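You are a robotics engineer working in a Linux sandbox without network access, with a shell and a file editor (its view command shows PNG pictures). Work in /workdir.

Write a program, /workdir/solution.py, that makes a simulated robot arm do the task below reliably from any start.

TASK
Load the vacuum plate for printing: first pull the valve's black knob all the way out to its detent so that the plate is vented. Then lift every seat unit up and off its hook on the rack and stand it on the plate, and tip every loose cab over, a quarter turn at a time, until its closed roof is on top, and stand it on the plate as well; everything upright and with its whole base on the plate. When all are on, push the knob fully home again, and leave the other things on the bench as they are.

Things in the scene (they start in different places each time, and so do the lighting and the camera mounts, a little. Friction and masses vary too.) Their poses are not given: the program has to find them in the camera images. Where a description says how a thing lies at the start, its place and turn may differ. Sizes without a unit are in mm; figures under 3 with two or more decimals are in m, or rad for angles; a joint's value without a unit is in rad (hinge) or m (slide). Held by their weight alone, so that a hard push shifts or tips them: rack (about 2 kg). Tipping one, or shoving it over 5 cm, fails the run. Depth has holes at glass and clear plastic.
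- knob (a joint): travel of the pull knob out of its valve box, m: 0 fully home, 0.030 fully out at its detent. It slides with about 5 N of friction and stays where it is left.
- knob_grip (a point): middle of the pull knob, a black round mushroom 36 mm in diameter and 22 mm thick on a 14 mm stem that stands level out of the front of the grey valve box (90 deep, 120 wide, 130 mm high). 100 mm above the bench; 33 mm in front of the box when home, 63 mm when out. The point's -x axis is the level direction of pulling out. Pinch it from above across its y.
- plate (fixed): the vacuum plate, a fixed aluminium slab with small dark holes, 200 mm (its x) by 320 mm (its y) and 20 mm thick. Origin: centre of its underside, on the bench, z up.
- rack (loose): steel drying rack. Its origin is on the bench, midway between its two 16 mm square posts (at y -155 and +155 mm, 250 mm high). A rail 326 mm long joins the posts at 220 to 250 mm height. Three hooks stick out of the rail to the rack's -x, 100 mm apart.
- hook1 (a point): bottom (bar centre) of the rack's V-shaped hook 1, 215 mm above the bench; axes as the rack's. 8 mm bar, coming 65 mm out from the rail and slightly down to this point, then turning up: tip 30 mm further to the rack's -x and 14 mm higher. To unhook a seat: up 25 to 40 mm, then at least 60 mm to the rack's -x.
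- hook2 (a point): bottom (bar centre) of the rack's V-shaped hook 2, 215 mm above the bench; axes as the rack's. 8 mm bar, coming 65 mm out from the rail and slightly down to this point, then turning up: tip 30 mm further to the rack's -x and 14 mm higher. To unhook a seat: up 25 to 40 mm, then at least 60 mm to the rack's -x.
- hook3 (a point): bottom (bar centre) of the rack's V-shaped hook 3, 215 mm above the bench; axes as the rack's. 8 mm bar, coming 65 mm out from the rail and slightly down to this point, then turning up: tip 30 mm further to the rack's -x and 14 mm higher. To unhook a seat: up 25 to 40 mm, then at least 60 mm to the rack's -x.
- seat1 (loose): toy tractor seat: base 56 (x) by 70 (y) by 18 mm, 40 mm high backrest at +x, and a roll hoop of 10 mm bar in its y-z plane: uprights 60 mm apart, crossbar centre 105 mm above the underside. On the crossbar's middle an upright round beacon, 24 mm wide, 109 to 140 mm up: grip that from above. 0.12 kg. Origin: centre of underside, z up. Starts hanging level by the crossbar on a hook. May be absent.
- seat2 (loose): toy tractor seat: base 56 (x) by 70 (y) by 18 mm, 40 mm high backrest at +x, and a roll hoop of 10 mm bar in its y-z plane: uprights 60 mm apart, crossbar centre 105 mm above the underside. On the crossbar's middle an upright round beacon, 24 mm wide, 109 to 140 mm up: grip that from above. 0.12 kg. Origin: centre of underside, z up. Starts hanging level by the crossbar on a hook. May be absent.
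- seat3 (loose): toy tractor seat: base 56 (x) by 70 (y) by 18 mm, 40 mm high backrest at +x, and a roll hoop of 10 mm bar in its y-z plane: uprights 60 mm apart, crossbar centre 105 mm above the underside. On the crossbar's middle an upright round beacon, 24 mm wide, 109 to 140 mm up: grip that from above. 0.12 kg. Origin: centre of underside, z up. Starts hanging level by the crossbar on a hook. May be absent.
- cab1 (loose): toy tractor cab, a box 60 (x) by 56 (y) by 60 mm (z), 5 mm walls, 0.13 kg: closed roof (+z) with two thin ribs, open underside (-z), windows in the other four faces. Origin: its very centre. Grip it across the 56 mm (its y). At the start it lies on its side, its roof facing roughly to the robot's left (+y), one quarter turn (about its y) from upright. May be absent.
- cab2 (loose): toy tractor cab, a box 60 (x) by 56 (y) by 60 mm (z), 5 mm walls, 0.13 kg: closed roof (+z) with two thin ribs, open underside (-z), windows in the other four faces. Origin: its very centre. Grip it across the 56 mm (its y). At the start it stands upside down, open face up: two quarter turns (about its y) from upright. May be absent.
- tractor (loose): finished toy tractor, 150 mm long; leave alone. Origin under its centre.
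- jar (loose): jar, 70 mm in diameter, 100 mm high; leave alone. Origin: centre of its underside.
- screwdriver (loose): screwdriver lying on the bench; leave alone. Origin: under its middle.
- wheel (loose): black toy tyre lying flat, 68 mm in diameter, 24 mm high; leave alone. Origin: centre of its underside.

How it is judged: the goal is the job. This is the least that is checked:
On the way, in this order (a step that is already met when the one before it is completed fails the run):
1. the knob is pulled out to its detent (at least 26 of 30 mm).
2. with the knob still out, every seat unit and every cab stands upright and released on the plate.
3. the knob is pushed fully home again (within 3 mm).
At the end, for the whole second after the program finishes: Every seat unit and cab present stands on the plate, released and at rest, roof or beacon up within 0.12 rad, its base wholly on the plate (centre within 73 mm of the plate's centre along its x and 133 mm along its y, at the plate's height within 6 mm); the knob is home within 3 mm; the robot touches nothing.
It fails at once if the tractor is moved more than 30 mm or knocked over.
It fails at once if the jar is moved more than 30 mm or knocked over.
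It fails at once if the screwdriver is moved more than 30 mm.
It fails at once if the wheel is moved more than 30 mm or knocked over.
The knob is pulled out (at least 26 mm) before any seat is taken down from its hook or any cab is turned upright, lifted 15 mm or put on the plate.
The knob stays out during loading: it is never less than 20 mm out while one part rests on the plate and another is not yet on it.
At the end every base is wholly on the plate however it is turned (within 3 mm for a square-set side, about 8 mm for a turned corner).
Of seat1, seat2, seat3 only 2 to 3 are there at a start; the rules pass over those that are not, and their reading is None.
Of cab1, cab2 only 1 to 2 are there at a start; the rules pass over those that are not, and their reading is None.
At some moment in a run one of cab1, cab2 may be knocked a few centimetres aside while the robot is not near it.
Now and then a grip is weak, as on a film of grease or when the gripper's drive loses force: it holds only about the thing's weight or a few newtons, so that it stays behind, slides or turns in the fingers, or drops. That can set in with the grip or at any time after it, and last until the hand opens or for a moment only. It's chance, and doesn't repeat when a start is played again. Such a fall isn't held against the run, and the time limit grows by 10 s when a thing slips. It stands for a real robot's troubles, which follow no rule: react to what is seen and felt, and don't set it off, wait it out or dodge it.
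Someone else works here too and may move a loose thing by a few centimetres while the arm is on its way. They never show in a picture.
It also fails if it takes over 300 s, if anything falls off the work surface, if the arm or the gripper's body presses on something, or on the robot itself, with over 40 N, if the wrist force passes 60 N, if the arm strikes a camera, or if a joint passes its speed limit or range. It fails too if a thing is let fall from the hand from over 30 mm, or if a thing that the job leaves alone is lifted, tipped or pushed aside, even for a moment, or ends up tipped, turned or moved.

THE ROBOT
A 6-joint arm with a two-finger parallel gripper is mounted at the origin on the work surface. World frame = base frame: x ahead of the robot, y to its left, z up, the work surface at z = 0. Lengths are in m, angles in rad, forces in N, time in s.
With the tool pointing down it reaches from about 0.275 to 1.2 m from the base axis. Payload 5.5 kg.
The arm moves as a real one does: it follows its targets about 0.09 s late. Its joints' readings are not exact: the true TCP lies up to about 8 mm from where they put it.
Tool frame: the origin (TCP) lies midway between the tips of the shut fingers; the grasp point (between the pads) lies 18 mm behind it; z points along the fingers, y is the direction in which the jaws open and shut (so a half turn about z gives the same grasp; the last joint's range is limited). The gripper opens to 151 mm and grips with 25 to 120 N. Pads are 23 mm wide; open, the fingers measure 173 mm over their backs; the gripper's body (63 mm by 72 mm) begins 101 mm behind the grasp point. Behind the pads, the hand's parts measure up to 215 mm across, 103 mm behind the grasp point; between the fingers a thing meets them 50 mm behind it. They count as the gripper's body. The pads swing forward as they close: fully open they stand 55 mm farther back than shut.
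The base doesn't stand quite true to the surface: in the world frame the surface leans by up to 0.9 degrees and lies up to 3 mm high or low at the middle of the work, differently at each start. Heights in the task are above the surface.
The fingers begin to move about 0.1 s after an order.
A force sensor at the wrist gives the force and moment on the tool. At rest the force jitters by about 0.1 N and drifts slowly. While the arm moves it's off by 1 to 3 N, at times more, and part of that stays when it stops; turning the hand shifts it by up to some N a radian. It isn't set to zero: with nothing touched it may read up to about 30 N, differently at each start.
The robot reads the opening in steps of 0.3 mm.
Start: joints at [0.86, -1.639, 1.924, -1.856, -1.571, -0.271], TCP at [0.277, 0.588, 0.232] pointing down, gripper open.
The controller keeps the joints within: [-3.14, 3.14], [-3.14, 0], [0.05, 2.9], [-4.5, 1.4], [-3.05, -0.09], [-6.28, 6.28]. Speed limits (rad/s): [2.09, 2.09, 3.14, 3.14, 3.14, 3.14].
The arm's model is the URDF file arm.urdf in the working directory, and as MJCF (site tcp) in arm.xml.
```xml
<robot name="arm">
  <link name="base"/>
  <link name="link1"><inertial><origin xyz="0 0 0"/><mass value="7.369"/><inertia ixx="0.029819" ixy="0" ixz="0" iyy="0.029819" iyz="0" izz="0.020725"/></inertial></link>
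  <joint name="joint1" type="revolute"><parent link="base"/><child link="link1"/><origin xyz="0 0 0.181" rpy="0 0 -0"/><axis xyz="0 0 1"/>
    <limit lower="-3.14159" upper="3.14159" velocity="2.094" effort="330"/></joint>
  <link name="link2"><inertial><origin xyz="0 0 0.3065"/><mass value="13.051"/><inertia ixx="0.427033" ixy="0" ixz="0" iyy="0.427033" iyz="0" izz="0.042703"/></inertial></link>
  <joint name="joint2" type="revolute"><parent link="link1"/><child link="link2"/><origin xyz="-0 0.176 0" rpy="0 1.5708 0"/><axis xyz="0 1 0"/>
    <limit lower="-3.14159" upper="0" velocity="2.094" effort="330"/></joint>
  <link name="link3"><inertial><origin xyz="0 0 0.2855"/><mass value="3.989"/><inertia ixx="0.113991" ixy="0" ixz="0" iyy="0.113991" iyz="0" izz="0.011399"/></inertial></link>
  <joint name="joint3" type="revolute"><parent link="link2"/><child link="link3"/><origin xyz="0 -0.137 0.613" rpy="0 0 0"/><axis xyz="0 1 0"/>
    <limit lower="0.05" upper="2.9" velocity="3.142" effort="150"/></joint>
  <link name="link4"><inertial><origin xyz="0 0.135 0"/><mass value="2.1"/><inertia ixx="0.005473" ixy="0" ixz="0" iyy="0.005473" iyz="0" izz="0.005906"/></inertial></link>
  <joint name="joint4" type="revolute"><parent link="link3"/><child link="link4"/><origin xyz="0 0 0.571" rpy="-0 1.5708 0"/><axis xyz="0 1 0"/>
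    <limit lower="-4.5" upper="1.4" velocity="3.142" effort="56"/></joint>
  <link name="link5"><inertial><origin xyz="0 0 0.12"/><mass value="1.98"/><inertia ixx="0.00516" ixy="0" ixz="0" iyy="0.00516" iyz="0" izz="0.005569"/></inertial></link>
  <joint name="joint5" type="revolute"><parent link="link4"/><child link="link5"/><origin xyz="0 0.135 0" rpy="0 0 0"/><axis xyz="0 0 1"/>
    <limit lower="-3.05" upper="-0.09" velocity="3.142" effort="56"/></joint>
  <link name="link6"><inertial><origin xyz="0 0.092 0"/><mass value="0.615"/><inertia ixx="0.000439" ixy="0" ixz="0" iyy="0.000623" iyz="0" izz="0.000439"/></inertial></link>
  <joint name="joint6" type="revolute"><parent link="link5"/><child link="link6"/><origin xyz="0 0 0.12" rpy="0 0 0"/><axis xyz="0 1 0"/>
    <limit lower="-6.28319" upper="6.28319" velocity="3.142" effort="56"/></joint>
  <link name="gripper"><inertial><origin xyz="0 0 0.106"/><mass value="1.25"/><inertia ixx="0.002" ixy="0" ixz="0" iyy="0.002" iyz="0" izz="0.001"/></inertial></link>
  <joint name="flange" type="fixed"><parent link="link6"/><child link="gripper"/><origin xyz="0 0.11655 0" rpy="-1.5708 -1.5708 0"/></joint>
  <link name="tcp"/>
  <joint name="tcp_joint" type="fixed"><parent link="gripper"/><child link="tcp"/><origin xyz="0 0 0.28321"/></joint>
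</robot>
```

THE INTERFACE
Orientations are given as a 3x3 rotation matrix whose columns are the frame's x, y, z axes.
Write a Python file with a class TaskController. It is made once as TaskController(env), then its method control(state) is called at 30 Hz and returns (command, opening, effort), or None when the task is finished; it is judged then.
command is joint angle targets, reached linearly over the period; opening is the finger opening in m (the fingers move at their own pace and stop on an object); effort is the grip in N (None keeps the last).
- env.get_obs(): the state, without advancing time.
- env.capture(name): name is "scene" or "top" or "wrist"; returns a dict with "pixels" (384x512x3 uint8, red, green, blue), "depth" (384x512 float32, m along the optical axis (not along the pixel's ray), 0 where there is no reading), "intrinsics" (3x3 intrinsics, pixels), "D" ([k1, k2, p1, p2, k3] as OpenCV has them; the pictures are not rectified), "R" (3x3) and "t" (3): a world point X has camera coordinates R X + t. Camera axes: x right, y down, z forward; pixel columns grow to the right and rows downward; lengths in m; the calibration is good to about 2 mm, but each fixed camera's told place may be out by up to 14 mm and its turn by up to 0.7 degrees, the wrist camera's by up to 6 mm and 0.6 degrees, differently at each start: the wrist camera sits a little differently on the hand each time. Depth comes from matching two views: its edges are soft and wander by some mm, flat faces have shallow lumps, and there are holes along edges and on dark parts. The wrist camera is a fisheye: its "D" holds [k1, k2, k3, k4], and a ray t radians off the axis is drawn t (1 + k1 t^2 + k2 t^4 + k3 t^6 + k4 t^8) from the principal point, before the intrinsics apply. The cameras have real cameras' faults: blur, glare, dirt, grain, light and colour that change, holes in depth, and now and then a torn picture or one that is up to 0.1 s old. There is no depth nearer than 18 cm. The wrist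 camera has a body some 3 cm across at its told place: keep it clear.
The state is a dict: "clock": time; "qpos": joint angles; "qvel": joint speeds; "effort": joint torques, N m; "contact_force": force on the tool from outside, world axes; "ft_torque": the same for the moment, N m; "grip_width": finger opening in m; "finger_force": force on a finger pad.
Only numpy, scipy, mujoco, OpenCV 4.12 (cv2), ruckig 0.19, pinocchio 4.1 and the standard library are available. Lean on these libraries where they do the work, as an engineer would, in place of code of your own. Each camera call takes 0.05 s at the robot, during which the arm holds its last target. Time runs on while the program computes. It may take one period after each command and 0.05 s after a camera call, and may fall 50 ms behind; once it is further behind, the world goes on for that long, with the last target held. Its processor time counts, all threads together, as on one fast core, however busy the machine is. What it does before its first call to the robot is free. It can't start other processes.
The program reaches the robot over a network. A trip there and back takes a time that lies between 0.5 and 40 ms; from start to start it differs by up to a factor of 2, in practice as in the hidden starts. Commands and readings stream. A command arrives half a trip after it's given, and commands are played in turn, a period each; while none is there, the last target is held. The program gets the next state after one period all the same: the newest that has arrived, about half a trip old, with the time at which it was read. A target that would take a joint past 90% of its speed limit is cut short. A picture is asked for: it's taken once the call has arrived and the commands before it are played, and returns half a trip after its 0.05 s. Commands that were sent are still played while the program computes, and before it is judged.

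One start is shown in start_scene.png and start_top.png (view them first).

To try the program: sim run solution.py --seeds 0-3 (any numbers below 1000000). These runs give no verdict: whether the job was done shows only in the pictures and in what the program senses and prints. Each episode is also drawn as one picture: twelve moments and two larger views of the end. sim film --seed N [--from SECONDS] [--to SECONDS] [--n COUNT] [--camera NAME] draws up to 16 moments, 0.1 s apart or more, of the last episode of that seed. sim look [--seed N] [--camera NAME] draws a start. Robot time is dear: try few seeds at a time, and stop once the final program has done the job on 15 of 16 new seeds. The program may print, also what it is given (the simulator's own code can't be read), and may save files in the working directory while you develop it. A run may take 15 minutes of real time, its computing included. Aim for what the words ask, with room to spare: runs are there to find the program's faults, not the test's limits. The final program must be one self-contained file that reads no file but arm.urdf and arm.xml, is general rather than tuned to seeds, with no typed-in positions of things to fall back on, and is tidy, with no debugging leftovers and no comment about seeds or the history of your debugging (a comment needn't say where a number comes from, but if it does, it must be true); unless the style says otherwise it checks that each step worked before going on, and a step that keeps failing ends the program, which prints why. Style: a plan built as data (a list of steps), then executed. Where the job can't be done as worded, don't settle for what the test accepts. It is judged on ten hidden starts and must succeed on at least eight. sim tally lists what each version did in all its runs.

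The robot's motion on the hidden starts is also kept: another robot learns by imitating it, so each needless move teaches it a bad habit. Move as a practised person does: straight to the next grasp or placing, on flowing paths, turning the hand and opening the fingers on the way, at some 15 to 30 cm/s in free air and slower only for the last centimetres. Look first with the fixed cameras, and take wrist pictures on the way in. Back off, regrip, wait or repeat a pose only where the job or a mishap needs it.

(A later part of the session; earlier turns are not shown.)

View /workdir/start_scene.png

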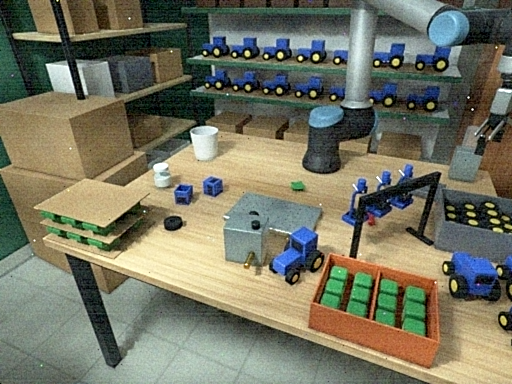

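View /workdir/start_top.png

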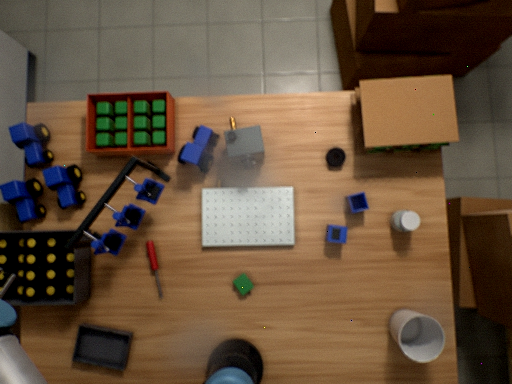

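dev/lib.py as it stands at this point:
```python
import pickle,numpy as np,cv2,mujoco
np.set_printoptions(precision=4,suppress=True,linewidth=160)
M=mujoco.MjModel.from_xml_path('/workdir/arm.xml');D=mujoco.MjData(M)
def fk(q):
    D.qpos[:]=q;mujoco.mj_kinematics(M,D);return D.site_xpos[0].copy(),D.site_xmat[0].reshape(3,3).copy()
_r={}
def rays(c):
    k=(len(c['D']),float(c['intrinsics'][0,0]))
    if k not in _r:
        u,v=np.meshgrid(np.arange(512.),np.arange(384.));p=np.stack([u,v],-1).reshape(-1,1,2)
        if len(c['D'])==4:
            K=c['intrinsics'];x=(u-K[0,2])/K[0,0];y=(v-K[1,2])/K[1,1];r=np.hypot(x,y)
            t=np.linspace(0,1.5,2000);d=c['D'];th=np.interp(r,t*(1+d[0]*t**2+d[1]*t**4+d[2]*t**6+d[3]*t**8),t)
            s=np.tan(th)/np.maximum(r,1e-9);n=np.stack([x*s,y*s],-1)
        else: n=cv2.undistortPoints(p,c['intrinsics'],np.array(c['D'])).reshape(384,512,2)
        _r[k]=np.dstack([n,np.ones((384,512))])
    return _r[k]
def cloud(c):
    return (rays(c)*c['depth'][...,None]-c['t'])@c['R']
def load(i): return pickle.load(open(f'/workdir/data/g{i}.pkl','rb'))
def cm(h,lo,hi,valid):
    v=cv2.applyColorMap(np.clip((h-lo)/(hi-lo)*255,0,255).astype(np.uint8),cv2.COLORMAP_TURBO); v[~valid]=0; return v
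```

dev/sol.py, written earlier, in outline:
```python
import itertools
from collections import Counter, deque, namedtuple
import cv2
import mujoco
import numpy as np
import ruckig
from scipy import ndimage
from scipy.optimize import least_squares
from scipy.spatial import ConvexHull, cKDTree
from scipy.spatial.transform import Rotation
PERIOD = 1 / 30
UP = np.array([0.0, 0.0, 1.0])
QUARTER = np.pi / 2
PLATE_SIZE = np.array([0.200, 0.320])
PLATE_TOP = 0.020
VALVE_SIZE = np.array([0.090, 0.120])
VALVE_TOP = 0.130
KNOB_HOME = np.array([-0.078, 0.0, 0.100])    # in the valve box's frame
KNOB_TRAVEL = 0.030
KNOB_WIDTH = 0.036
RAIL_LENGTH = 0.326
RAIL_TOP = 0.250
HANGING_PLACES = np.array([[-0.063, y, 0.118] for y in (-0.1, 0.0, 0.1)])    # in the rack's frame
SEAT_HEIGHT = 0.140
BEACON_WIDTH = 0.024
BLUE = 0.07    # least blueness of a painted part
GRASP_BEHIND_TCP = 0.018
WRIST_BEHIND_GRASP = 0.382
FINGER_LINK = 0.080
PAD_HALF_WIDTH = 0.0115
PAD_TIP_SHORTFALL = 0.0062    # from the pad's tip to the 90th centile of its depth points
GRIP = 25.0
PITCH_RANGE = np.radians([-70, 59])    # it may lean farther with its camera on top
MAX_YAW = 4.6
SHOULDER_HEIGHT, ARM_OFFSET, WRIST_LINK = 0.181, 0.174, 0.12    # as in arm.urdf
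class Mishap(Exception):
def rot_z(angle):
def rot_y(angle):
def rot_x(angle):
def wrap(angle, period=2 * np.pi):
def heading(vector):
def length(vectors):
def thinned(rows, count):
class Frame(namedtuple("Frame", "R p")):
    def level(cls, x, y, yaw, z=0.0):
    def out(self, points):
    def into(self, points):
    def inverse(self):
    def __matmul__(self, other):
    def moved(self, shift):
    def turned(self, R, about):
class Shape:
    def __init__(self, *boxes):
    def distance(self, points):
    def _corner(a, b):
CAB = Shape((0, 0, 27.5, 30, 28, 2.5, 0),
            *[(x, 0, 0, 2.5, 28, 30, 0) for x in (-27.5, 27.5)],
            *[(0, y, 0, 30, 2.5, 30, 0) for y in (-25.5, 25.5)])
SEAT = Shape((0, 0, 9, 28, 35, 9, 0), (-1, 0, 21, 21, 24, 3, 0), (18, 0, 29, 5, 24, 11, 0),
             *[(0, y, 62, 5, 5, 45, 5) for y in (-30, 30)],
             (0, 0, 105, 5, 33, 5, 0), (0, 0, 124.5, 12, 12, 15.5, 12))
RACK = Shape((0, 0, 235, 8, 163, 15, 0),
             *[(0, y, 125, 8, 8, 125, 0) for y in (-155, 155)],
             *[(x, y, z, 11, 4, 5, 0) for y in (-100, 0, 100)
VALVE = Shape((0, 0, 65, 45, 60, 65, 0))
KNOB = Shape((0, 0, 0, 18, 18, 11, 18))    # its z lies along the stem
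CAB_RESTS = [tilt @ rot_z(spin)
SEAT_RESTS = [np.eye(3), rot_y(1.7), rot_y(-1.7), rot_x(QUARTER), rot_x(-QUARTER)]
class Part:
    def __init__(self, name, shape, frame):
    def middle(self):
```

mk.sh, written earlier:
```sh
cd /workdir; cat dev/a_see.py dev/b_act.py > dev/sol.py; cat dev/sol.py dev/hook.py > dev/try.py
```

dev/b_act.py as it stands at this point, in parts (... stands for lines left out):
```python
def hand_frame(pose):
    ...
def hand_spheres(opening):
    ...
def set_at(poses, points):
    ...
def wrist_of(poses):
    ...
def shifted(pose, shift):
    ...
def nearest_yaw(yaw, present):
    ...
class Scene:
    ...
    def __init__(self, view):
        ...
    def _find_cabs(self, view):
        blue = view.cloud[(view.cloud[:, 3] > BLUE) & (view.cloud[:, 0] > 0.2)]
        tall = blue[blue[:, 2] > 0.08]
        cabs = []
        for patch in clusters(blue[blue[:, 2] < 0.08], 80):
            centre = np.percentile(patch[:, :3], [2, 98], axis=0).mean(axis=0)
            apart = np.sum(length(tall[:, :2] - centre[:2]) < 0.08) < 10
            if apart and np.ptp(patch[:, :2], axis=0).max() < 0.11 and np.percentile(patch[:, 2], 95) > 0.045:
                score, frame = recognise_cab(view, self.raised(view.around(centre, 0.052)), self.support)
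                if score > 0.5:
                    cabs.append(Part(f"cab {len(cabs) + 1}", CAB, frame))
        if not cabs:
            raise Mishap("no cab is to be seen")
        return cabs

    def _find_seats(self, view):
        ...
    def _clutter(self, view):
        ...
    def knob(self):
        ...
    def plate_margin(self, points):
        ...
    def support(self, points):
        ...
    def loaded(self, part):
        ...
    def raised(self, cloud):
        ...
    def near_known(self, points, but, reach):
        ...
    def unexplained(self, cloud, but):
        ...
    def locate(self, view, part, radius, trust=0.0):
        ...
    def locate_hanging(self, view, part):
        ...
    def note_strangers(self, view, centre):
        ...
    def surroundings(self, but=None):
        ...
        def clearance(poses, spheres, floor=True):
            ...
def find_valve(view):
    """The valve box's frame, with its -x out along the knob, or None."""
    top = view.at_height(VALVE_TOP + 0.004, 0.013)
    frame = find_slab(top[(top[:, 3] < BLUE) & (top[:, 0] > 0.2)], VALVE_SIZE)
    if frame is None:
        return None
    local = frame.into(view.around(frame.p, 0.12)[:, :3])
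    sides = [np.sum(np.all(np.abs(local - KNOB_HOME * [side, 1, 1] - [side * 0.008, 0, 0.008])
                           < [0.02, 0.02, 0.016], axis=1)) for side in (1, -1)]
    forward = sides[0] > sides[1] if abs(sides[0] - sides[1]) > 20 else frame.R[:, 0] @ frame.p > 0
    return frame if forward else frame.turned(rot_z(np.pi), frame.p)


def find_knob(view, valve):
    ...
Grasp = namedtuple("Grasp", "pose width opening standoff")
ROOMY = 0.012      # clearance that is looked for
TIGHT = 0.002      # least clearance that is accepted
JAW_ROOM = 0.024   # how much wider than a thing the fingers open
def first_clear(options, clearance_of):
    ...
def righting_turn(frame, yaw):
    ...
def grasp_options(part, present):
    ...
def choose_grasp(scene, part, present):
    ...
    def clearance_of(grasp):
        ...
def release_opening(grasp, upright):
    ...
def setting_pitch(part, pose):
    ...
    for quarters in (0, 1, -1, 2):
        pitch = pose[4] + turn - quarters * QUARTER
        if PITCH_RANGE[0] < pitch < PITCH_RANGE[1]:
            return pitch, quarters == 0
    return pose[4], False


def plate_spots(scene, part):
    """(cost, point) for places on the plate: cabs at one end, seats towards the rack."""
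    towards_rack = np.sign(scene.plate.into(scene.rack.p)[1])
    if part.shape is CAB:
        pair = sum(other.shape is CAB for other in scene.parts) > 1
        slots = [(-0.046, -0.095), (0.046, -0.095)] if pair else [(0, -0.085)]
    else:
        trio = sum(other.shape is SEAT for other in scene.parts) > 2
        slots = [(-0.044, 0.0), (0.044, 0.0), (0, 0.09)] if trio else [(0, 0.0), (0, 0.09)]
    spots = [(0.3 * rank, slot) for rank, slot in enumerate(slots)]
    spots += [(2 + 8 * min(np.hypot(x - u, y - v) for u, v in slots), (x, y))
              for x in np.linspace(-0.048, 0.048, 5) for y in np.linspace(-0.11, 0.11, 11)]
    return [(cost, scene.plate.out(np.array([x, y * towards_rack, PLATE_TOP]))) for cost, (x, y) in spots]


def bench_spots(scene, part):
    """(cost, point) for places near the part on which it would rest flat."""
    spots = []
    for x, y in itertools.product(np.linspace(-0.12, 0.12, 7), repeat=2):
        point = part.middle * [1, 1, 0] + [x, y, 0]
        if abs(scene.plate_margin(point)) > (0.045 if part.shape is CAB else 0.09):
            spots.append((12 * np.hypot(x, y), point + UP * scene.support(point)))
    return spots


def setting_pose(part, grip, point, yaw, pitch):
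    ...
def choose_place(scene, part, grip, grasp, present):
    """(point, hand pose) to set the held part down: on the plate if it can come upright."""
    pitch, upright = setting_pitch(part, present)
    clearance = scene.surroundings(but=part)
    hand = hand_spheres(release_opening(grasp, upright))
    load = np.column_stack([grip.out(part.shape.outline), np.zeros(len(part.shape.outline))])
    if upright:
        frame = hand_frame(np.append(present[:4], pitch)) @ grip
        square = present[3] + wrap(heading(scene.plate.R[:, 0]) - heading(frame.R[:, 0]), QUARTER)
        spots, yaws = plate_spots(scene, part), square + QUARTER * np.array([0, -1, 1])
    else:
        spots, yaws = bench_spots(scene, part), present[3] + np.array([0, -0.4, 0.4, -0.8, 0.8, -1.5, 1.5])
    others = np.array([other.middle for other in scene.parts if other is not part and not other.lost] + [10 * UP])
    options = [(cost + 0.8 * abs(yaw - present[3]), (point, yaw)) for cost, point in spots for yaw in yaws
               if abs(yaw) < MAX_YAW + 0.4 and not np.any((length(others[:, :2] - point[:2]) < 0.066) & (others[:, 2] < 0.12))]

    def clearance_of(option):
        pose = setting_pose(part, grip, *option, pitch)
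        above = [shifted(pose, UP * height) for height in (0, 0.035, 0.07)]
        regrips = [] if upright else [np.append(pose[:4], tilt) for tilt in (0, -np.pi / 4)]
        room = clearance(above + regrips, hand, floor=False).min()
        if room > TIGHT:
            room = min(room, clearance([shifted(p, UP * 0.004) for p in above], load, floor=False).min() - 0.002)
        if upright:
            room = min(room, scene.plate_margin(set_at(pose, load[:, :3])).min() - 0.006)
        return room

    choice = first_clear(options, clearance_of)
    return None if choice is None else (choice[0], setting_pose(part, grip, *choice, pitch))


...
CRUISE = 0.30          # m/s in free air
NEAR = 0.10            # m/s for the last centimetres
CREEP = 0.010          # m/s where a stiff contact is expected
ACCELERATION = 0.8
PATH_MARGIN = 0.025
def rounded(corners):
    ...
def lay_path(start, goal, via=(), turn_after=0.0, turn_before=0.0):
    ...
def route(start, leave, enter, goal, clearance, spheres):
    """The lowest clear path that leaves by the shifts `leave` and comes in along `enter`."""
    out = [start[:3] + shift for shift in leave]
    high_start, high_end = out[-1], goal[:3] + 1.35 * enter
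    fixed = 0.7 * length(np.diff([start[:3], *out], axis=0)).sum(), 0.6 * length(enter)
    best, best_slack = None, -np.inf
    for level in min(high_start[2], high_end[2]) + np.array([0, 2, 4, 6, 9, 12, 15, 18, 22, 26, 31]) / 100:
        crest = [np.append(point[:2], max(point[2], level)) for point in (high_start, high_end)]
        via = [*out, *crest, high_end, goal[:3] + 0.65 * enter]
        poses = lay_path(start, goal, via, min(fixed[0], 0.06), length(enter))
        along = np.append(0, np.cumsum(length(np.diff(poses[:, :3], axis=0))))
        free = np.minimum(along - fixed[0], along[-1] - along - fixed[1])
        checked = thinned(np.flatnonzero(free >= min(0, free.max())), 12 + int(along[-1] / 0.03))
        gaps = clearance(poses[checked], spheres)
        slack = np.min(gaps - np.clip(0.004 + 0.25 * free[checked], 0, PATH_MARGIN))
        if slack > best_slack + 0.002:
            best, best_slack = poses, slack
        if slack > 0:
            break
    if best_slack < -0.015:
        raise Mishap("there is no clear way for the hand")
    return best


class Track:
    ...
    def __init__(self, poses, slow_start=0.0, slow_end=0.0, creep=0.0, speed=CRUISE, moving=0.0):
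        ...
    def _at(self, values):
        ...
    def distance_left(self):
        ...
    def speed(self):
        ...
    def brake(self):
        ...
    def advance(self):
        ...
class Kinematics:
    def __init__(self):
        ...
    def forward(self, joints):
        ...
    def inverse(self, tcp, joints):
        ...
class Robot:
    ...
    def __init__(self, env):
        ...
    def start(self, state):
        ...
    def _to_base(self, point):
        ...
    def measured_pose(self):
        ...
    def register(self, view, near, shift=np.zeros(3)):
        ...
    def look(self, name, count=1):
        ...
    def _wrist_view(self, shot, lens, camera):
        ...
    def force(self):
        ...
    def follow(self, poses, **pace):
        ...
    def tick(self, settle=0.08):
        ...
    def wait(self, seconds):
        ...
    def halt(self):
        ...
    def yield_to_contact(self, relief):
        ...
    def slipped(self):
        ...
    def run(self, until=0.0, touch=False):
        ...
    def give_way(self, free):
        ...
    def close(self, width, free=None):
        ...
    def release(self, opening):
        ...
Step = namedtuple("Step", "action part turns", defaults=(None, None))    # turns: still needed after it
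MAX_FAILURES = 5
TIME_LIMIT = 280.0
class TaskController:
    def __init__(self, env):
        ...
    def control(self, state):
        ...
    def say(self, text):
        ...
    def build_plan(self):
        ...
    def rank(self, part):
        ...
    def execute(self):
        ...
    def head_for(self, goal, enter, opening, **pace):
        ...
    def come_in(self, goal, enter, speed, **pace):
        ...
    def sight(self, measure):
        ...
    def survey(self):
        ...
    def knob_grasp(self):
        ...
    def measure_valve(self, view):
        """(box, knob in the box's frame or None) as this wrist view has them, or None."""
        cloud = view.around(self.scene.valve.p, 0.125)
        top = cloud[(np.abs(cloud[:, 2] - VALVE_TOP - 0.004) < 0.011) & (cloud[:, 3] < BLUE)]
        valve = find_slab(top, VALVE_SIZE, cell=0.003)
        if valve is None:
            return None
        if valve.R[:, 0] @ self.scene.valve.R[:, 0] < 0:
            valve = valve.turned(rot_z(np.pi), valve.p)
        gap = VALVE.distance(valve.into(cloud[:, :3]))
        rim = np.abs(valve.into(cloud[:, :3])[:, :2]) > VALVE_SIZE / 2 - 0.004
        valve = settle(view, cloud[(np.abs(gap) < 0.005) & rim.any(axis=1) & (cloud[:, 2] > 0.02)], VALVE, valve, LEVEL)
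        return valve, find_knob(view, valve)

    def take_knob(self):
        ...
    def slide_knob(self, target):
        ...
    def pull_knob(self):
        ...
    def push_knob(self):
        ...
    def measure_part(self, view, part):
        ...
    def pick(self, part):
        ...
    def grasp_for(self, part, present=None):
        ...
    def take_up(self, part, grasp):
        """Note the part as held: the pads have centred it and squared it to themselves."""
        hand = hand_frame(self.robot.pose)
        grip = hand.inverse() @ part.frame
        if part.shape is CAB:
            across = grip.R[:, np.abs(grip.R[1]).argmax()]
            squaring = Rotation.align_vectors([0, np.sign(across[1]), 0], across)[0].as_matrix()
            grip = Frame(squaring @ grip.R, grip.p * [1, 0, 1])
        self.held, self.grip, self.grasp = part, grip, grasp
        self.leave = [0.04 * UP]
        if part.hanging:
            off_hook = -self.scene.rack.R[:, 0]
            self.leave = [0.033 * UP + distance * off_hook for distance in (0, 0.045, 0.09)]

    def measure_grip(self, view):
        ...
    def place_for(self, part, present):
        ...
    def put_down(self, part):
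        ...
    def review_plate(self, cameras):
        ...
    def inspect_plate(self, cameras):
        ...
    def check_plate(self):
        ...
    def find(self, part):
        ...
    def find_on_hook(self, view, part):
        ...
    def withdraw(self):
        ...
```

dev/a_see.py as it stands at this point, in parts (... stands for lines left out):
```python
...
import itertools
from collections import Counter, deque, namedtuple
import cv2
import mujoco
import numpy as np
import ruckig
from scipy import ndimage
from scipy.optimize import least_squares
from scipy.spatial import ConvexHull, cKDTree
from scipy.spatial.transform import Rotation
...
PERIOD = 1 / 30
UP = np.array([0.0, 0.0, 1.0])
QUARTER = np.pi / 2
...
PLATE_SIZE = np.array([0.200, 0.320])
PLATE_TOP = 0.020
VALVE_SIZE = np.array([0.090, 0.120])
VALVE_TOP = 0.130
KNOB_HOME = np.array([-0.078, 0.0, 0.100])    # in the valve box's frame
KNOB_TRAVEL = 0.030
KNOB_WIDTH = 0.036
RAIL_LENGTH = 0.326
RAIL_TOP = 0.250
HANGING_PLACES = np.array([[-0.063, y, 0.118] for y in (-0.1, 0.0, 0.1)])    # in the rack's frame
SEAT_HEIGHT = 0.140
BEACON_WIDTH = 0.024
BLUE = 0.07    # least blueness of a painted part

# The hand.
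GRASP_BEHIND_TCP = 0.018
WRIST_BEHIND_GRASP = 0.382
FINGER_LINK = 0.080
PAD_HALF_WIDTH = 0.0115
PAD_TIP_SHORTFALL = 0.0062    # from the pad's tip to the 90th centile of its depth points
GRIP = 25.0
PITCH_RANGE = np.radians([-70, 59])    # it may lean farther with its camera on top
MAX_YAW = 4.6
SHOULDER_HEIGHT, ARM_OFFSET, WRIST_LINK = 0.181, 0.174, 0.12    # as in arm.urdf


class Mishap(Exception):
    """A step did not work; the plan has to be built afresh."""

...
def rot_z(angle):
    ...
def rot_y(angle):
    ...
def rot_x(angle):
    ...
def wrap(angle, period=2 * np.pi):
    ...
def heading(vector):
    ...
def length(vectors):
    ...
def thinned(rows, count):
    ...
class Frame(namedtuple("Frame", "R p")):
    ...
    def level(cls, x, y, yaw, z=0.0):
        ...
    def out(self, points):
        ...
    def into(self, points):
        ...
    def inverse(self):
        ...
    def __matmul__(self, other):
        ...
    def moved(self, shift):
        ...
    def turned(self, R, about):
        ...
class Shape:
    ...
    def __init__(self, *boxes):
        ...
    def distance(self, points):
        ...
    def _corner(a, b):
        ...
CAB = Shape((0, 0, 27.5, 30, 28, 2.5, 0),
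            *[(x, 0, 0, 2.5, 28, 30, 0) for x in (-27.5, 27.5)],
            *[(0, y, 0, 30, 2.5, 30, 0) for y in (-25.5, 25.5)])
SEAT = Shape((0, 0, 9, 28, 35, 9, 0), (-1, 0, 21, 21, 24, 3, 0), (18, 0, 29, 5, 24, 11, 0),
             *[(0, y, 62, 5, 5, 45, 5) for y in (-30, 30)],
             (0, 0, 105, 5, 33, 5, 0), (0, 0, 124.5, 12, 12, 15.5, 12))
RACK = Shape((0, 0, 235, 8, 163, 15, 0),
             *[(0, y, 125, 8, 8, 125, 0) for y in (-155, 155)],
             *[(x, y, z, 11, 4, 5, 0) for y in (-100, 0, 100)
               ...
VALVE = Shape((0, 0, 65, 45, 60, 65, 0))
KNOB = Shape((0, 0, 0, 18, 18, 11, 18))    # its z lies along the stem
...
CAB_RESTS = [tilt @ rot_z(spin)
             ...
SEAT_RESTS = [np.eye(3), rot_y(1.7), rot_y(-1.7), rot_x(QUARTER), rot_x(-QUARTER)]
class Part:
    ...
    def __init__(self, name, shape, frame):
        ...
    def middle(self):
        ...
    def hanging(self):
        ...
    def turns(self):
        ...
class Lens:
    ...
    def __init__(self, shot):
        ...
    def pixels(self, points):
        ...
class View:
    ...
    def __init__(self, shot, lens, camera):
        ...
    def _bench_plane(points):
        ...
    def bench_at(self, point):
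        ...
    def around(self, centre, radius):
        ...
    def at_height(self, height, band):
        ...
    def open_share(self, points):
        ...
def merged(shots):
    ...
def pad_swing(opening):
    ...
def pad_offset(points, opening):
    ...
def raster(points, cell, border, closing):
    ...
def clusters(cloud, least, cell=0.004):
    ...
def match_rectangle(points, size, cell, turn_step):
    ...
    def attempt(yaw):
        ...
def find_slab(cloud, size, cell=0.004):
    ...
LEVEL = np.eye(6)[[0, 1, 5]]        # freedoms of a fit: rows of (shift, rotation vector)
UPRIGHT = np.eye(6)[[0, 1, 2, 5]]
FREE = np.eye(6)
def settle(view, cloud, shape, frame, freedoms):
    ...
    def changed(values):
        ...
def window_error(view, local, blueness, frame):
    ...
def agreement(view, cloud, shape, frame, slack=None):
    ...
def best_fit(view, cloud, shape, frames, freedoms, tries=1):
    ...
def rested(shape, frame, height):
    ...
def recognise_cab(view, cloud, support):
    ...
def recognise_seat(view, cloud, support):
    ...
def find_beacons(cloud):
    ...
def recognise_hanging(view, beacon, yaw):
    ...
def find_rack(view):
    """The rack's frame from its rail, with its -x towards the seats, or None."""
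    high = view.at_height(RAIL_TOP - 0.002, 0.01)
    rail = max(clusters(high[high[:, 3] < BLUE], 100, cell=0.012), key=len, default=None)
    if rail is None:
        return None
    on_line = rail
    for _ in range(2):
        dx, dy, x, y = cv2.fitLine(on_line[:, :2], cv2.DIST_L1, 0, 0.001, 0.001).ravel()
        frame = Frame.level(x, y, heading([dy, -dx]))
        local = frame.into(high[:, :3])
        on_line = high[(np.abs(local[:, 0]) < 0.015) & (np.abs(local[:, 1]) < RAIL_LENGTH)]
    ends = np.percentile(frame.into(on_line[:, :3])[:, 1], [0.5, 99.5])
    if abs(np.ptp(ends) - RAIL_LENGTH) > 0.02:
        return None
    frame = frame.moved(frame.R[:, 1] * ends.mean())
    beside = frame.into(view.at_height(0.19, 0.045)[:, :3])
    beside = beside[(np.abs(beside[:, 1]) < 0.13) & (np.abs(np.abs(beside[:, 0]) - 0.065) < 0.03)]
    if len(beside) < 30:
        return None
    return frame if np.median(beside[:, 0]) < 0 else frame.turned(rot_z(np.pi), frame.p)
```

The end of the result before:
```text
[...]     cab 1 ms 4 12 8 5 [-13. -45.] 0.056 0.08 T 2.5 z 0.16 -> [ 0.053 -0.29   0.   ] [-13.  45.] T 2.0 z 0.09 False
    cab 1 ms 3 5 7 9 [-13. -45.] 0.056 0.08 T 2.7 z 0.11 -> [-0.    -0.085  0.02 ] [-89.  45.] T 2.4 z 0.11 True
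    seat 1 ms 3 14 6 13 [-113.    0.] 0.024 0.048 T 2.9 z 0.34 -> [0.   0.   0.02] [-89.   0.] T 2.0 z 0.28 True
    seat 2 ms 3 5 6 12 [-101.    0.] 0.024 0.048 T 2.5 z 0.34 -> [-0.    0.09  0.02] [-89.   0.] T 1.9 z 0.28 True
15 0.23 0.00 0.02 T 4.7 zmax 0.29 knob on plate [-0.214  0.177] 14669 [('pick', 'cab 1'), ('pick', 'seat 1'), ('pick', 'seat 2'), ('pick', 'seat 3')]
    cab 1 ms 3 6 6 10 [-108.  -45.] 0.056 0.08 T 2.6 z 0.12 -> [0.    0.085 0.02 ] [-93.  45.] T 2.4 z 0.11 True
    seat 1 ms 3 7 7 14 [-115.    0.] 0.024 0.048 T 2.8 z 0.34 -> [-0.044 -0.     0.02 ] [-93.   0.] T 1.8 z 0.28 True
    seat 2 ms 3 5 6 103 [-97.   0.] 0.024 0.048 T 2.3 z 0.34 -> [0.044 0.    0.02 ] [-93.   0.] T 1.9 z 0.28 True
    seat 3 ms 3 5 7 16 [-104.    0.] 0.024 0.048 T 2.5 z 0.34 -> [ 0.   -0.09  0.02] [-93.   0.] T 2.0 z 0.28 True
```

```bash
cd /workdir; cat > dev/ed.py <<'E'
class Ed:
    def __init__(s,f): s.f=f;s.s=open(f).read()
    def __call__(s,a,b):
        assert s.s.count(a)==1,(s.s.count(a),a)
        s.s=s.s.replace(a,b);open(s.f,'w').write(s.s)
    def span(s,a,b,new):
        i=s.s.index(a);j=s.s.index(b,i);s.s=s.s[:i]+new+s.s[j:];open(s.f,'w').write(s.s)
E
cd dev; python3 - <<'E'
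from ed import Ed
R=Ed('b_act.py')
R.span('def plate_spots','def bench_spots','''def plate_spots(scene, part):
    """(cost, point) for places on the plate: three rows, with the cabs farthest from the rack."""
    side = np.sign(scene.plate.into(scene.rack.p)[1])
    tips = scene.plate.into(scene.rack.out(HOOK_TIPS))
    far, near = -0.1, np.clip(np.min(side * tips[:, 1]) - 0.055, 0.05, 0.095)
    middle = [(x, (far + near) / 2) for x in ([0] if len(scene.parts) < 4 else [-0.045, 0.045])]
    if part.shape is SEAT:
        slots = middle + [(x, near) for x in ([0] if len(scene.parts) < 5 else [-0.045, 0.045])]
    elif any(other.shape is CAB and other is not part and not scene.loaded(other) for other in scene.parts):
        slots = middle
    else:
        slots = [(0, far)] + middle
    spots = [(0.3 * rank, slot) for rank, slot in enumerate(slots)]
    spots += [(2 + 8 * min(np.hypot(x - u, y - v) for u, v in slots), (x, y))
              for x in np.linspace(-0.05, 0.05, 5) for y in np.linspace(-0.11, 0.11, 11)]
    return [(cost, scene.plate.out(np.array([x, y * side, PLATE_TOP]))) for cost, (x, y) in spots]


''')
R("np.clip(0.004 + 0.25 * free[checked], 0, PATH_MARGIN)","np.clip(0.004 + 0.1 * free[checked], 0, PATH_MARGIN)")
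R("if abs(yaw) < MAX_YAW + 0.4 and","if abs(yaw) < MAX_YAW - 0.1 and")
R("for distance in (0, 0.045, 0.09)","for distance in (0, 0.045, 0.08)")
R=Ed('a_see.py')
R("SEAT_HEIGHT =","HOOK_TIPS = HANGING_PLACES + [-0.032, 0, 0.111]\nSEAT_HEIGHT =")
R("MAX_YAW = 4.6","MAX_YAW = 4.8")
E
cd ..; sh dev/mk.sh; cat > dev/t4.py <<'E'
from lib import load
from sol import *
np.set_printoptions(precision=3,suppress=True,linewidth=200)
for i in range(16):
    g=load(i);c=merged(g['top']);view=View(c,Lens(c),Frame(c['R'],c['t']).inverse());sc=Scene(view)
    blue = view.cloud[(view.cloud[:, 3] > BLUE) & (view.cloud[:, 0] > 0.2)];tall = blue[blue[:, 2] > 0.08]
    print(i,[ (p.name,p.turns,round(np.degrees(wrap(heading(p.frame.R[:,1]),np.pi)))) for p in sc.parts if p.shape is CAB])
    for patch in clusters(blue[blue[:, 2] < 0.08], 80):
        centre = np.percentile(patch[:, :3], [2, 98], axis=0).mean(axis=0)
        if centre[1]<.2: print('  ',centre,len(patch),np.sum(length(tall[:, :2] - centre[:2]) < 0.08),np.ptp(patch[:, :2], axis=0),np.percentile(patch[:, 2], 95).round(3),np.median(patch[:,3]).round(2),round(recognise_cab(view, sc.raised(view.around(centre, 0.052)), sc.support)[0],2))
E
python3 dev/t4.py
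```

```text
0 [('cab 1', 1, -23)]
   [ 0.416 -0.414  0.041] 312 0 [0.07  0.086] 0.063 0.28 0.69
   [0.755 0.007 0.054] 356 359 [0.132 0.092] 0.074 0.33 0.44
1 [('cab 1', 1, 39), ('cab 2', 2, 46)]
   [ 0.464 -0.303  0.048] 263 0 [0.073 0.079] 0.064 0.35 0.67
   [ 0.647 -0.3    0.028] 289 0 [0.074 0.076] 0.049 0.3 0.67
   [0.813 0.074 0.059] 307 372 [0.138 0.077] 0.075 0.34 0.17
2 [('cab 1', 1, -12)]
   [ 0.42  -0.427  0.047] 282 0 [0.062 0.076] 0.062 0.32 0.69
   [ 0.469 -0.265  0.026] 280 0 [0.06  0.072] 0.044 0.4 0.63
   [0.79  0.042 0.062] 255 224 [0.074 0.071] 0.074 0.22 0.54
3 [('cab 1', 2, 30), ('cab 2', 1, 19)]
   [ 0.431 -0.315  0.026] 303 0 [0.073 0.08 ] 0.049 0.44 0.69
   [ 0.447 -0.188  0.043] 269 0 [0.066 0.071] 0.064 0.27 0.64
   [0.818 0.074 0.05 ] 459 350 [0.116 0.127] 0.075 0.34 0.21
4 [('cab 1', 1, 8)]
   [ 0.527 -0.365  0.048] 261 0 [0.061 0.067] 0.065 0.24 0.66
   [0.805 0.049 0.05 ] 409 360 [0.126 0.11 ] 0.074 0.33 0.41
5 [('cab 1', 1, 40), ('cab 2', 2, 30)]
   [ 0.345 -0.25   0.048] 259 0 [0.08  0.072] 0.064 0.25 0.68
   [ 0.634 -0.289  0.025] 294 0 [0.072 0.072] 0.046 0.44 0.69
   [0.766 0.029 0.051] 424 359 [0.106 0.122] 0.072 0.38 0.41
6 [('cab 1', 2, 47)]
   [ 0.591 -0.378  0.027] 338 0 [0.08  0.088] 0.048 0.43 0.68
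   [0.728 0.068 0.052] 485 358 [0.151 0.094] 0.075 0.35 0.38
   [ 0.685 -0.344  0.02 ] 161 0 [0.051 0.055] 0.027 0.1 0.55
7 [('cab 1', 1, 11)]
   [ 0.466 -0.308  0.04 ] 279 0 [0.062 0.074] 0.064 0.32 0.65
   [0.759 0.03  0.051] 342 365 [0.132 0.077] 0.074 0.26 0.39
8 [('cab 1', 2, -60)]
   [ 0.503 -0.422  0.027] 259 0 [0.069 0.073] 0.05 0.32 0.68
   [0.731 0.008 0.056] 347 375 [0.14  0.076] 0.076 0.36 0.38
9 [('cab 1', 2, 2)]
   [ 0.569 -0.412  0.029] 296 0 [0.056 0.067] 0.052 0.3 0.69
   [0.814 0.055 0.059] 363 354 [0.121 0.105] 0.075 0.24 0.41
10 [('cab 1', 2, -12)]
   [ 0.49  -0.441  0.027] 295 0 [0.063 0.073] 0.05 0.18 0.73
   [0.727 0.005 0.058] 332 358 [0.14  0.073] 0.074 0.16 0.39
11 [('cab 1', 2, 25), ('cab 2', 1, 11)]
   [ 0.322 -0.353  0.027] 295 0 [0.069 0.078] 0.05 0.53 0.65
   [ 0.48  -0.235  0.038] 267 0 [0.065 0.069] 0.063 0.3 0.67
   [0.778 0.052 0.056] 339 374 [0.119 0.127] 0.075 0.35 0.39
12 [('cab 1', 1, 40), ('cab 2', 2, -76)]
   [ 0.497 -0.252  0.042] 275 0 [0.073 0.078] 0.062 0.26 0.68
   [ 0.615 -0.261  0.026] 292 0 [0.064 0.065] 0.047 0.44 0.67
   [0.747 0.009 0.043] 451 374 [0.109 0.138] 0.075 0.32 0.41
13 [('cab 1', 1, 15), ('cab 2', 2, 57)]
   [ 0.391 -0.388  0.042] 283 0 [0.068 0.081] 0.062 0.22 0.71
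   [ 0.518 -0.401  0.027] 324 0 [0.077 0.082] 0.048 0.31 0.69
   [ 0.709 -0.35   0.018] 140 0 [0.054 0.053] 0.029 0.1 0.55
   [0.804 0.014 0.051] 362 351 [0.138 0.097] 0.073 0.24 0.44
14 [('cab 1', 2, 77)]
   [ 0.578 -0.317  0.027] 310 0 [0.061 0.064] 0.049 0.31 0.63
   [0.769 0.049 0.049] 416 339 [0.136 0.084] 0.074 0.25 0.45
15 [('cab 1', 1, -18)]
   [ 0.332 -0.355  0.043] 297 0 [0.069 0.075] 0.063 0.27 0.66
   [0.782 0.004 0.051] 390 374 [0.122 0.117] 0.074 0.3 0.4
```

```bash
cd /workdir/dev; python3 - <<'E'
from ed import Ed
R=Ed('b_act.py')
R('''        tall = blue[blue''','''        blue = blue[blue[:, 3] > 0.4 * np.percentile(blue[:, 3], 75)]
        tall = blue[blue''')
R("np.percentile(patch[:, 2], 95) > 0.045","np.percentile(patch[:, 2], 95) > 0.034")
R("(top[:, 3] < BLUE) & (top","(top[:, 3] < 2 * BLUE) & (top")
R("< 0.011) & (cloud[:, 3] < BLUE)]","< 0.011) & (cloud[:, 3] < 2 * BLUE)]")
R=Ed('a_see.py')
R("high[high[:, 3] < BLUE]","high[high[:, 3] < 2 * BLUE]")
E
cd ..; sh dev/mk.sh;  OMP_NUM_THREADS=1 python3 dev/t3.py 2 3 11 12 13 | cut -c1-170; sim run dev/try.py --seeds 2
```

```text
2 0.29 0.01 0.01 T 4.1 zmax 0.30 knob on plate [ 0.175 -0.061] 14220 [('pick', 'cab 2'), ('pick', 'cab 2'), ('pick', 'cab 1'), ('pick', 'seat 1'), ('pick', 'seat 2')]
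    cab 2 ms 4 6 7 6 [103. -45.] 0.056 0.08 T 2.6 z 0.12 -> [ 0.02  -0.237  0.   ] [103.  45.] T 2.0 z 0.09 False
    cab 2 ms 3 6 7 9 [103. -45.] 0.056 0.08 T 2.7 z 0.11 -> [-0.045 -0.003  0.02 ] [91. 45.] T 2.5 z 0.11 True
    cab 1 ms 3 7 6 7 [78. 45.] 0.056 0.08 T 2.4 z 0.12 -> [ 0.   -0.1   0.02] [ 91. -45.] T 2.4 z 0.11 True
    seat 1 ms 3 11 7 14 [77.  0.] 0.024 0.048 T 3.0 z 0.34 -> [ 0.045 -0.003  0.02 ] [91.  0.] T 2.0 z 0.28 True
    seat 2 ms 3 5 6 12 [74.  0.] 0.024 0.048 T 2.6 z 0.34 -> [-0.     0.095  0.02 ] [91.  0.] T 1.9 z 0.28 True
3 0.25 0.01 0.01 T 4.1 zmax 0.29 knob on plate [ 0.139 -0.173] 14513 [('pick', 'cab 2'), ('pick', 'cab 1'), ('pick', 'cab 1'), ('pick', 'seat 1'), ('pick', 'seat 2')]
    cab 2 ms 3 6 6 11 [-71. -45.] 0.056 0.08 T 2.4 z 0.12 -> [-0.045 -0.003  0.02 ] [-87.  45.] T 2.4 z 0.11 True
    cab 1 ms 8 5 14 5 [-60. -34.] 0.056 0.08 T 2.9 z 0.13 -> [-0.06  -0.398  0.   ] [-60.  56.] T 2.1 z 0.09 False
    cab 1 ms 3 5 6 6 [-60. -39.] 0.056 0.08 T 2.8 z 0.12 -> [-0.   -0.1   0.02] [-87.  51.] T 2.5 z 0.11 True
    seat 1 ms 3 6 7 11 [-99.   0.] 0.024 0.048 T 2.8 z 0.34 -> [ 0.045 -0.003  0.02 ] [-87.   0.] T 1.7 z 0.28 True
    seat 2 ms 3 5 7 13 [-90.   0.] 0.024 0.048 T 2.5 z 0.34 -> [-0.     0.095  0.02 ] [-87.   0.] T 2.0 z 0.28 True
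11 0.30 0.01 0.02 T 4.5 zmax 0.29 knob on plate [ 0.164 -0.257] 14202 [('pick', 'cab 2'), ('pick', 'cab 1'), ('pick', 'cab 1'), ('pick', 'seat 2'), ('pick', 'seat 3'), ('
    cab 2 ms 8 7 8 18 [-79. -45.] 0.056 0.07 T 2.1 z 0.12 -> [-0.045 -0.025  0.02 ] [-90.  45.] T 2.5 z 0.11 True
    cab 1 ms 23 8 51 7 [-247.  -45.] 0.056 0.08 T 4.0 z 0.12 -> [-0.104 -0.431  0.   ] [-161.   45.] T 2.3 z 0.09 False
    cab 1 ms 3 6 8 13 [-161.  -45.] 0.056 0.08 T 2.7 z 0.11 -> [-0.   -0.1   0.02] [-90.  45.] T 2.7 z 0.11 True
    seat 2 ms 3 7 7 11 [-82.   0.] 0.024 0.048 T 2.6 z 0.34 -> [ 0.045 -0.025  0.02 ] [-90.   0.] T 1.5 z 0.28 True
    seat 3 ms 3 5 7 10 [-80.   0.] 0.024 0.048 T 2.1 z 0.34 -> [-0.045  0.05   0.02 ] [-90.   0.] T 1.4 z 0.28 True
    seat 1 ms 3 4 6 7 [-85.   0.] 0.024 0.048 T 2.1 z 0.34 -> [0.045 0.05  0.02 ] [-90.   0.] T 1.5 z 0.28 True
12 0.29 0.01 0.02 T 4.4 zmax 0.30 knob on plate [-0.124  0.172] 14271 [('pick', 'cab 2'), ('pick', 'cab 2'), ('pick', 'cab 1'), ('pick', 'seat 1'), ('pick', 'seat 2'), ('
    cab 2 ms 4 6 24 7 [ 14. -45.] 0.056 0.08 T 1.9 z 0.12 -> [-0.099  0.316  0.   ] [14. 45.] T 2.0 z 0.09 False
    cab 2 ms 3 6 7 66 [ 14. -45.] 0.056 0.08 T 2.7 z 0.11 -> [-0.045  0.003  0.02 ] [-2. 45.] T 2.9 z 0.19 True
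    cab 1 ms 9 8 7 11 [-50. -34.] 0.056 0.08 T 2.7 z 0.13 -> [-0.    0.1   0.02] [-92.  56.] T 2.2 z 0.11 True
    seat 1 ms 3 8 8 15 [-99.   0.] 0.024 0.048 T 3.0 z 0.34 -> [0.045 0.003 0.02 ] [-92.   0.] T 1.9 z 0.28 True
    seat 2 ms 3 5 7 15 [-88.   0.] 0.024 0.048 T 2.3 z 0.34 -> [-0.045 -0.095  0.02 ] [-92.   0.] T 1.7 z 0.28 True
    seat 3 ms 3 5 6 12 [-89.   0.] 0.024 0.048 T 2.3 z 0.34 -> [ 0.045 -0.095  0.02 ] [-92.   0.] T 1.7 z 0.28 True
13 0.24 0.01 0.01 T 4.3 zmax 0.29 knob on plate [ 0.118 -0.007] 14167 [('pick', 'cab 2'), ('pick', 'cab 2'), ('pick', 'cab 1'), ('pick', 'seat 1'), ('pick', 'seat 2')]
    cab 2 ms 6 6 19 8 [-33. -39.] 0.056 0.08 T 2.4 z 0.12 -> [-0.05  -0.267  0.   ] [13. 51.] T 2.1 z 0.09 False
    cab 2 ms 3 6 8 12 [ 13. -45.] 0.056 0.08 T 2.8 z 0.11 -> [-0.045 -0.002  0.02 ] [91. 45.] T 2.6 z 0.11 True
    cab 1 ms 6 8 6 9 [104.  39.] 0.056 0.08 T 2.1 z 0.12 -> [-0.   -0.1   0.02] [ 91. -51.] T 2.3 z 0.11 True
    seat 1 ms 3 7 8 16 [66.  0.] 0.024 0.048 T 3.4 z 0.34 -> [-0.     0.095  0.02 ] [91.  0.] T 2.2 z 0.28 True
    seat 2 ms 3 5 12 75 [75.  0.] 0.024 0.048 T 2.8 z 0.34 -> [ 0.045 -0.003  0.02 ] [1. 0.] T 3.5 z 0.34 True
seed 2: ran (52.03 s, 0.23 s of it while the program computed)
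  peaks (forces smoothed over 0.04 s; joint_speed as a share of its limit): {'wrist_N': 26.38, 'joint_speed': 0.77}; upsets: ['cab1 was moved 19 mm at 9.2 s']
  printed:
       0.0 s  survey
       0.0 s  found cab 1 (1 turns), cab 2 (2 turns), seat 1 (0 turns), seat 2 (0 turns)
       0.0 s  pull knob
       7.7 s  knob moved 29.9 mm, end stop felt
       7.7 s  pick: cab 2
      10.9 s  put down: cab 2
      12.5 s  DBG grip score 0.80 n 1985 dp [ 0.0018 -0.     -0.0001] ang [ 0.5  1.3 -0. ]
      12.9 s  DBG touched True at 6.5 F [ 6.8 -1.1 12.8]
      13.2 s  DBG after (array([ 0.0001, -0.0002,  0.    ]), array([-0.96,  0.29, -0.  ]), array([ 0.169, -0.353,  0.03 ]))
      13.2 s  pick: cab 2
      15.1 s  put down: cab 2
      17.6 s  DBG grip score 0.86 n 1997 dp [ 0.002  -0.     -0.0007] ang [-0.  1.  0.]
      18.4 s  DBG touched True at 0.4 F [ 0.4 -0.3  3.4]
      18.6 s  DBG after (array([ 0.0007, -0.0001,  0.    ]), array([0., 0., 1.]), array([-0.044, -0.003,  0.05 ]))
      18.6 s  pick: cab 1
      22.4 s  DBG review top cab 2 0.84 425
      22.7 s  put down: cab 1
      24.9 s  DBG grip score 0.72 n 1994 dp [ 0.0007  0.     -0.0003] ang [ 1.4  0.  -0. ]
      25.7 s  DBG touched True at 0.2 F [-0.2 -0.5  3.4]
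      25.9 s  DBG after None
      25.9 s  put down: cab 1 did not work: it is not where it was set down
      25.9 s  find: cab 1
      29.2 s  cab 1 is at [ 0.462 -0.05   0.05 ], 0 turns from upright
      29.2 s  pick: seat 1
      31.7 s  DBG review top cab 1 0.86 344
      31.7 s  DBG review top cab 2 0.82 418
      32.0 s  put down: seat 1
      33.5 s  DBG grip score 0.85 n 1594 dp [-0.0005  0.      0.0004] ang [-0.  -0.   0.4]
      34.3 s  DBG touched True at 0.2 F [ 1.2 -0.5  4.7]
      34.6 s  DBG after None
      34.6 s  put down: seat 1 did not work: it is not where it was set down
      34.6 s  find: seat 1
      35.3 s  seat 1 is at [0.508 0.053 0.024], 0 turns from upright
      35.3 s  pick: seat 1
      36.9 s  pick: seat 1 did not work: it does not lie as was thought
      36.9 s  pick: seat 2
      39.6 s  DBG review top cab 1 0.89 344
      39.6 s  DBG review top cab 2 0.86 414
      39.6 s  DBG review top seat 1 0.80 372
      39.9 s  put down: seat 2
      41.4 s  DBG grip score 0.85 n 1600 dp [-0.0001  0.0002  0.0003] ang [-0.3 -0.   0.3]
      42.2 s  DBG touched True at 0.1 F [ 0.5 -0.8  5.3]
      42.5 s  DBG after None
      42.5 s  put down: seat 2 did not work: it is not where it was set down
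      42.5 s  find: seat 2
      43.3 s  seat 2 is at [0.465 0.154 0.024], 0 turns from upright
      43.3 s  check plate
      43.3 s  DBG review top cab 1 0.88 345
      43.3 s  DBG review top cab 2 0.86 408
      43.3 s  DBG review top seat 1 0.79 377
      43.3 s  DBG review scene seat 2 0.67 342
      43.3 s  push knob
      46.6 s  DBG review scene seat 1 0.79 345
      46.6 s  DBG review scene seat 2 0.76 346
      49.6 s  knob moved 30.1 mm, end stop felt
      49.6 s  withdraw
      50.6 s  done
    REC 001f7609 [-0.0044  0.0016  0.0001] 11
seed 2 drawn, picture: /workdir/pics/film_22_2.png
1 run
```

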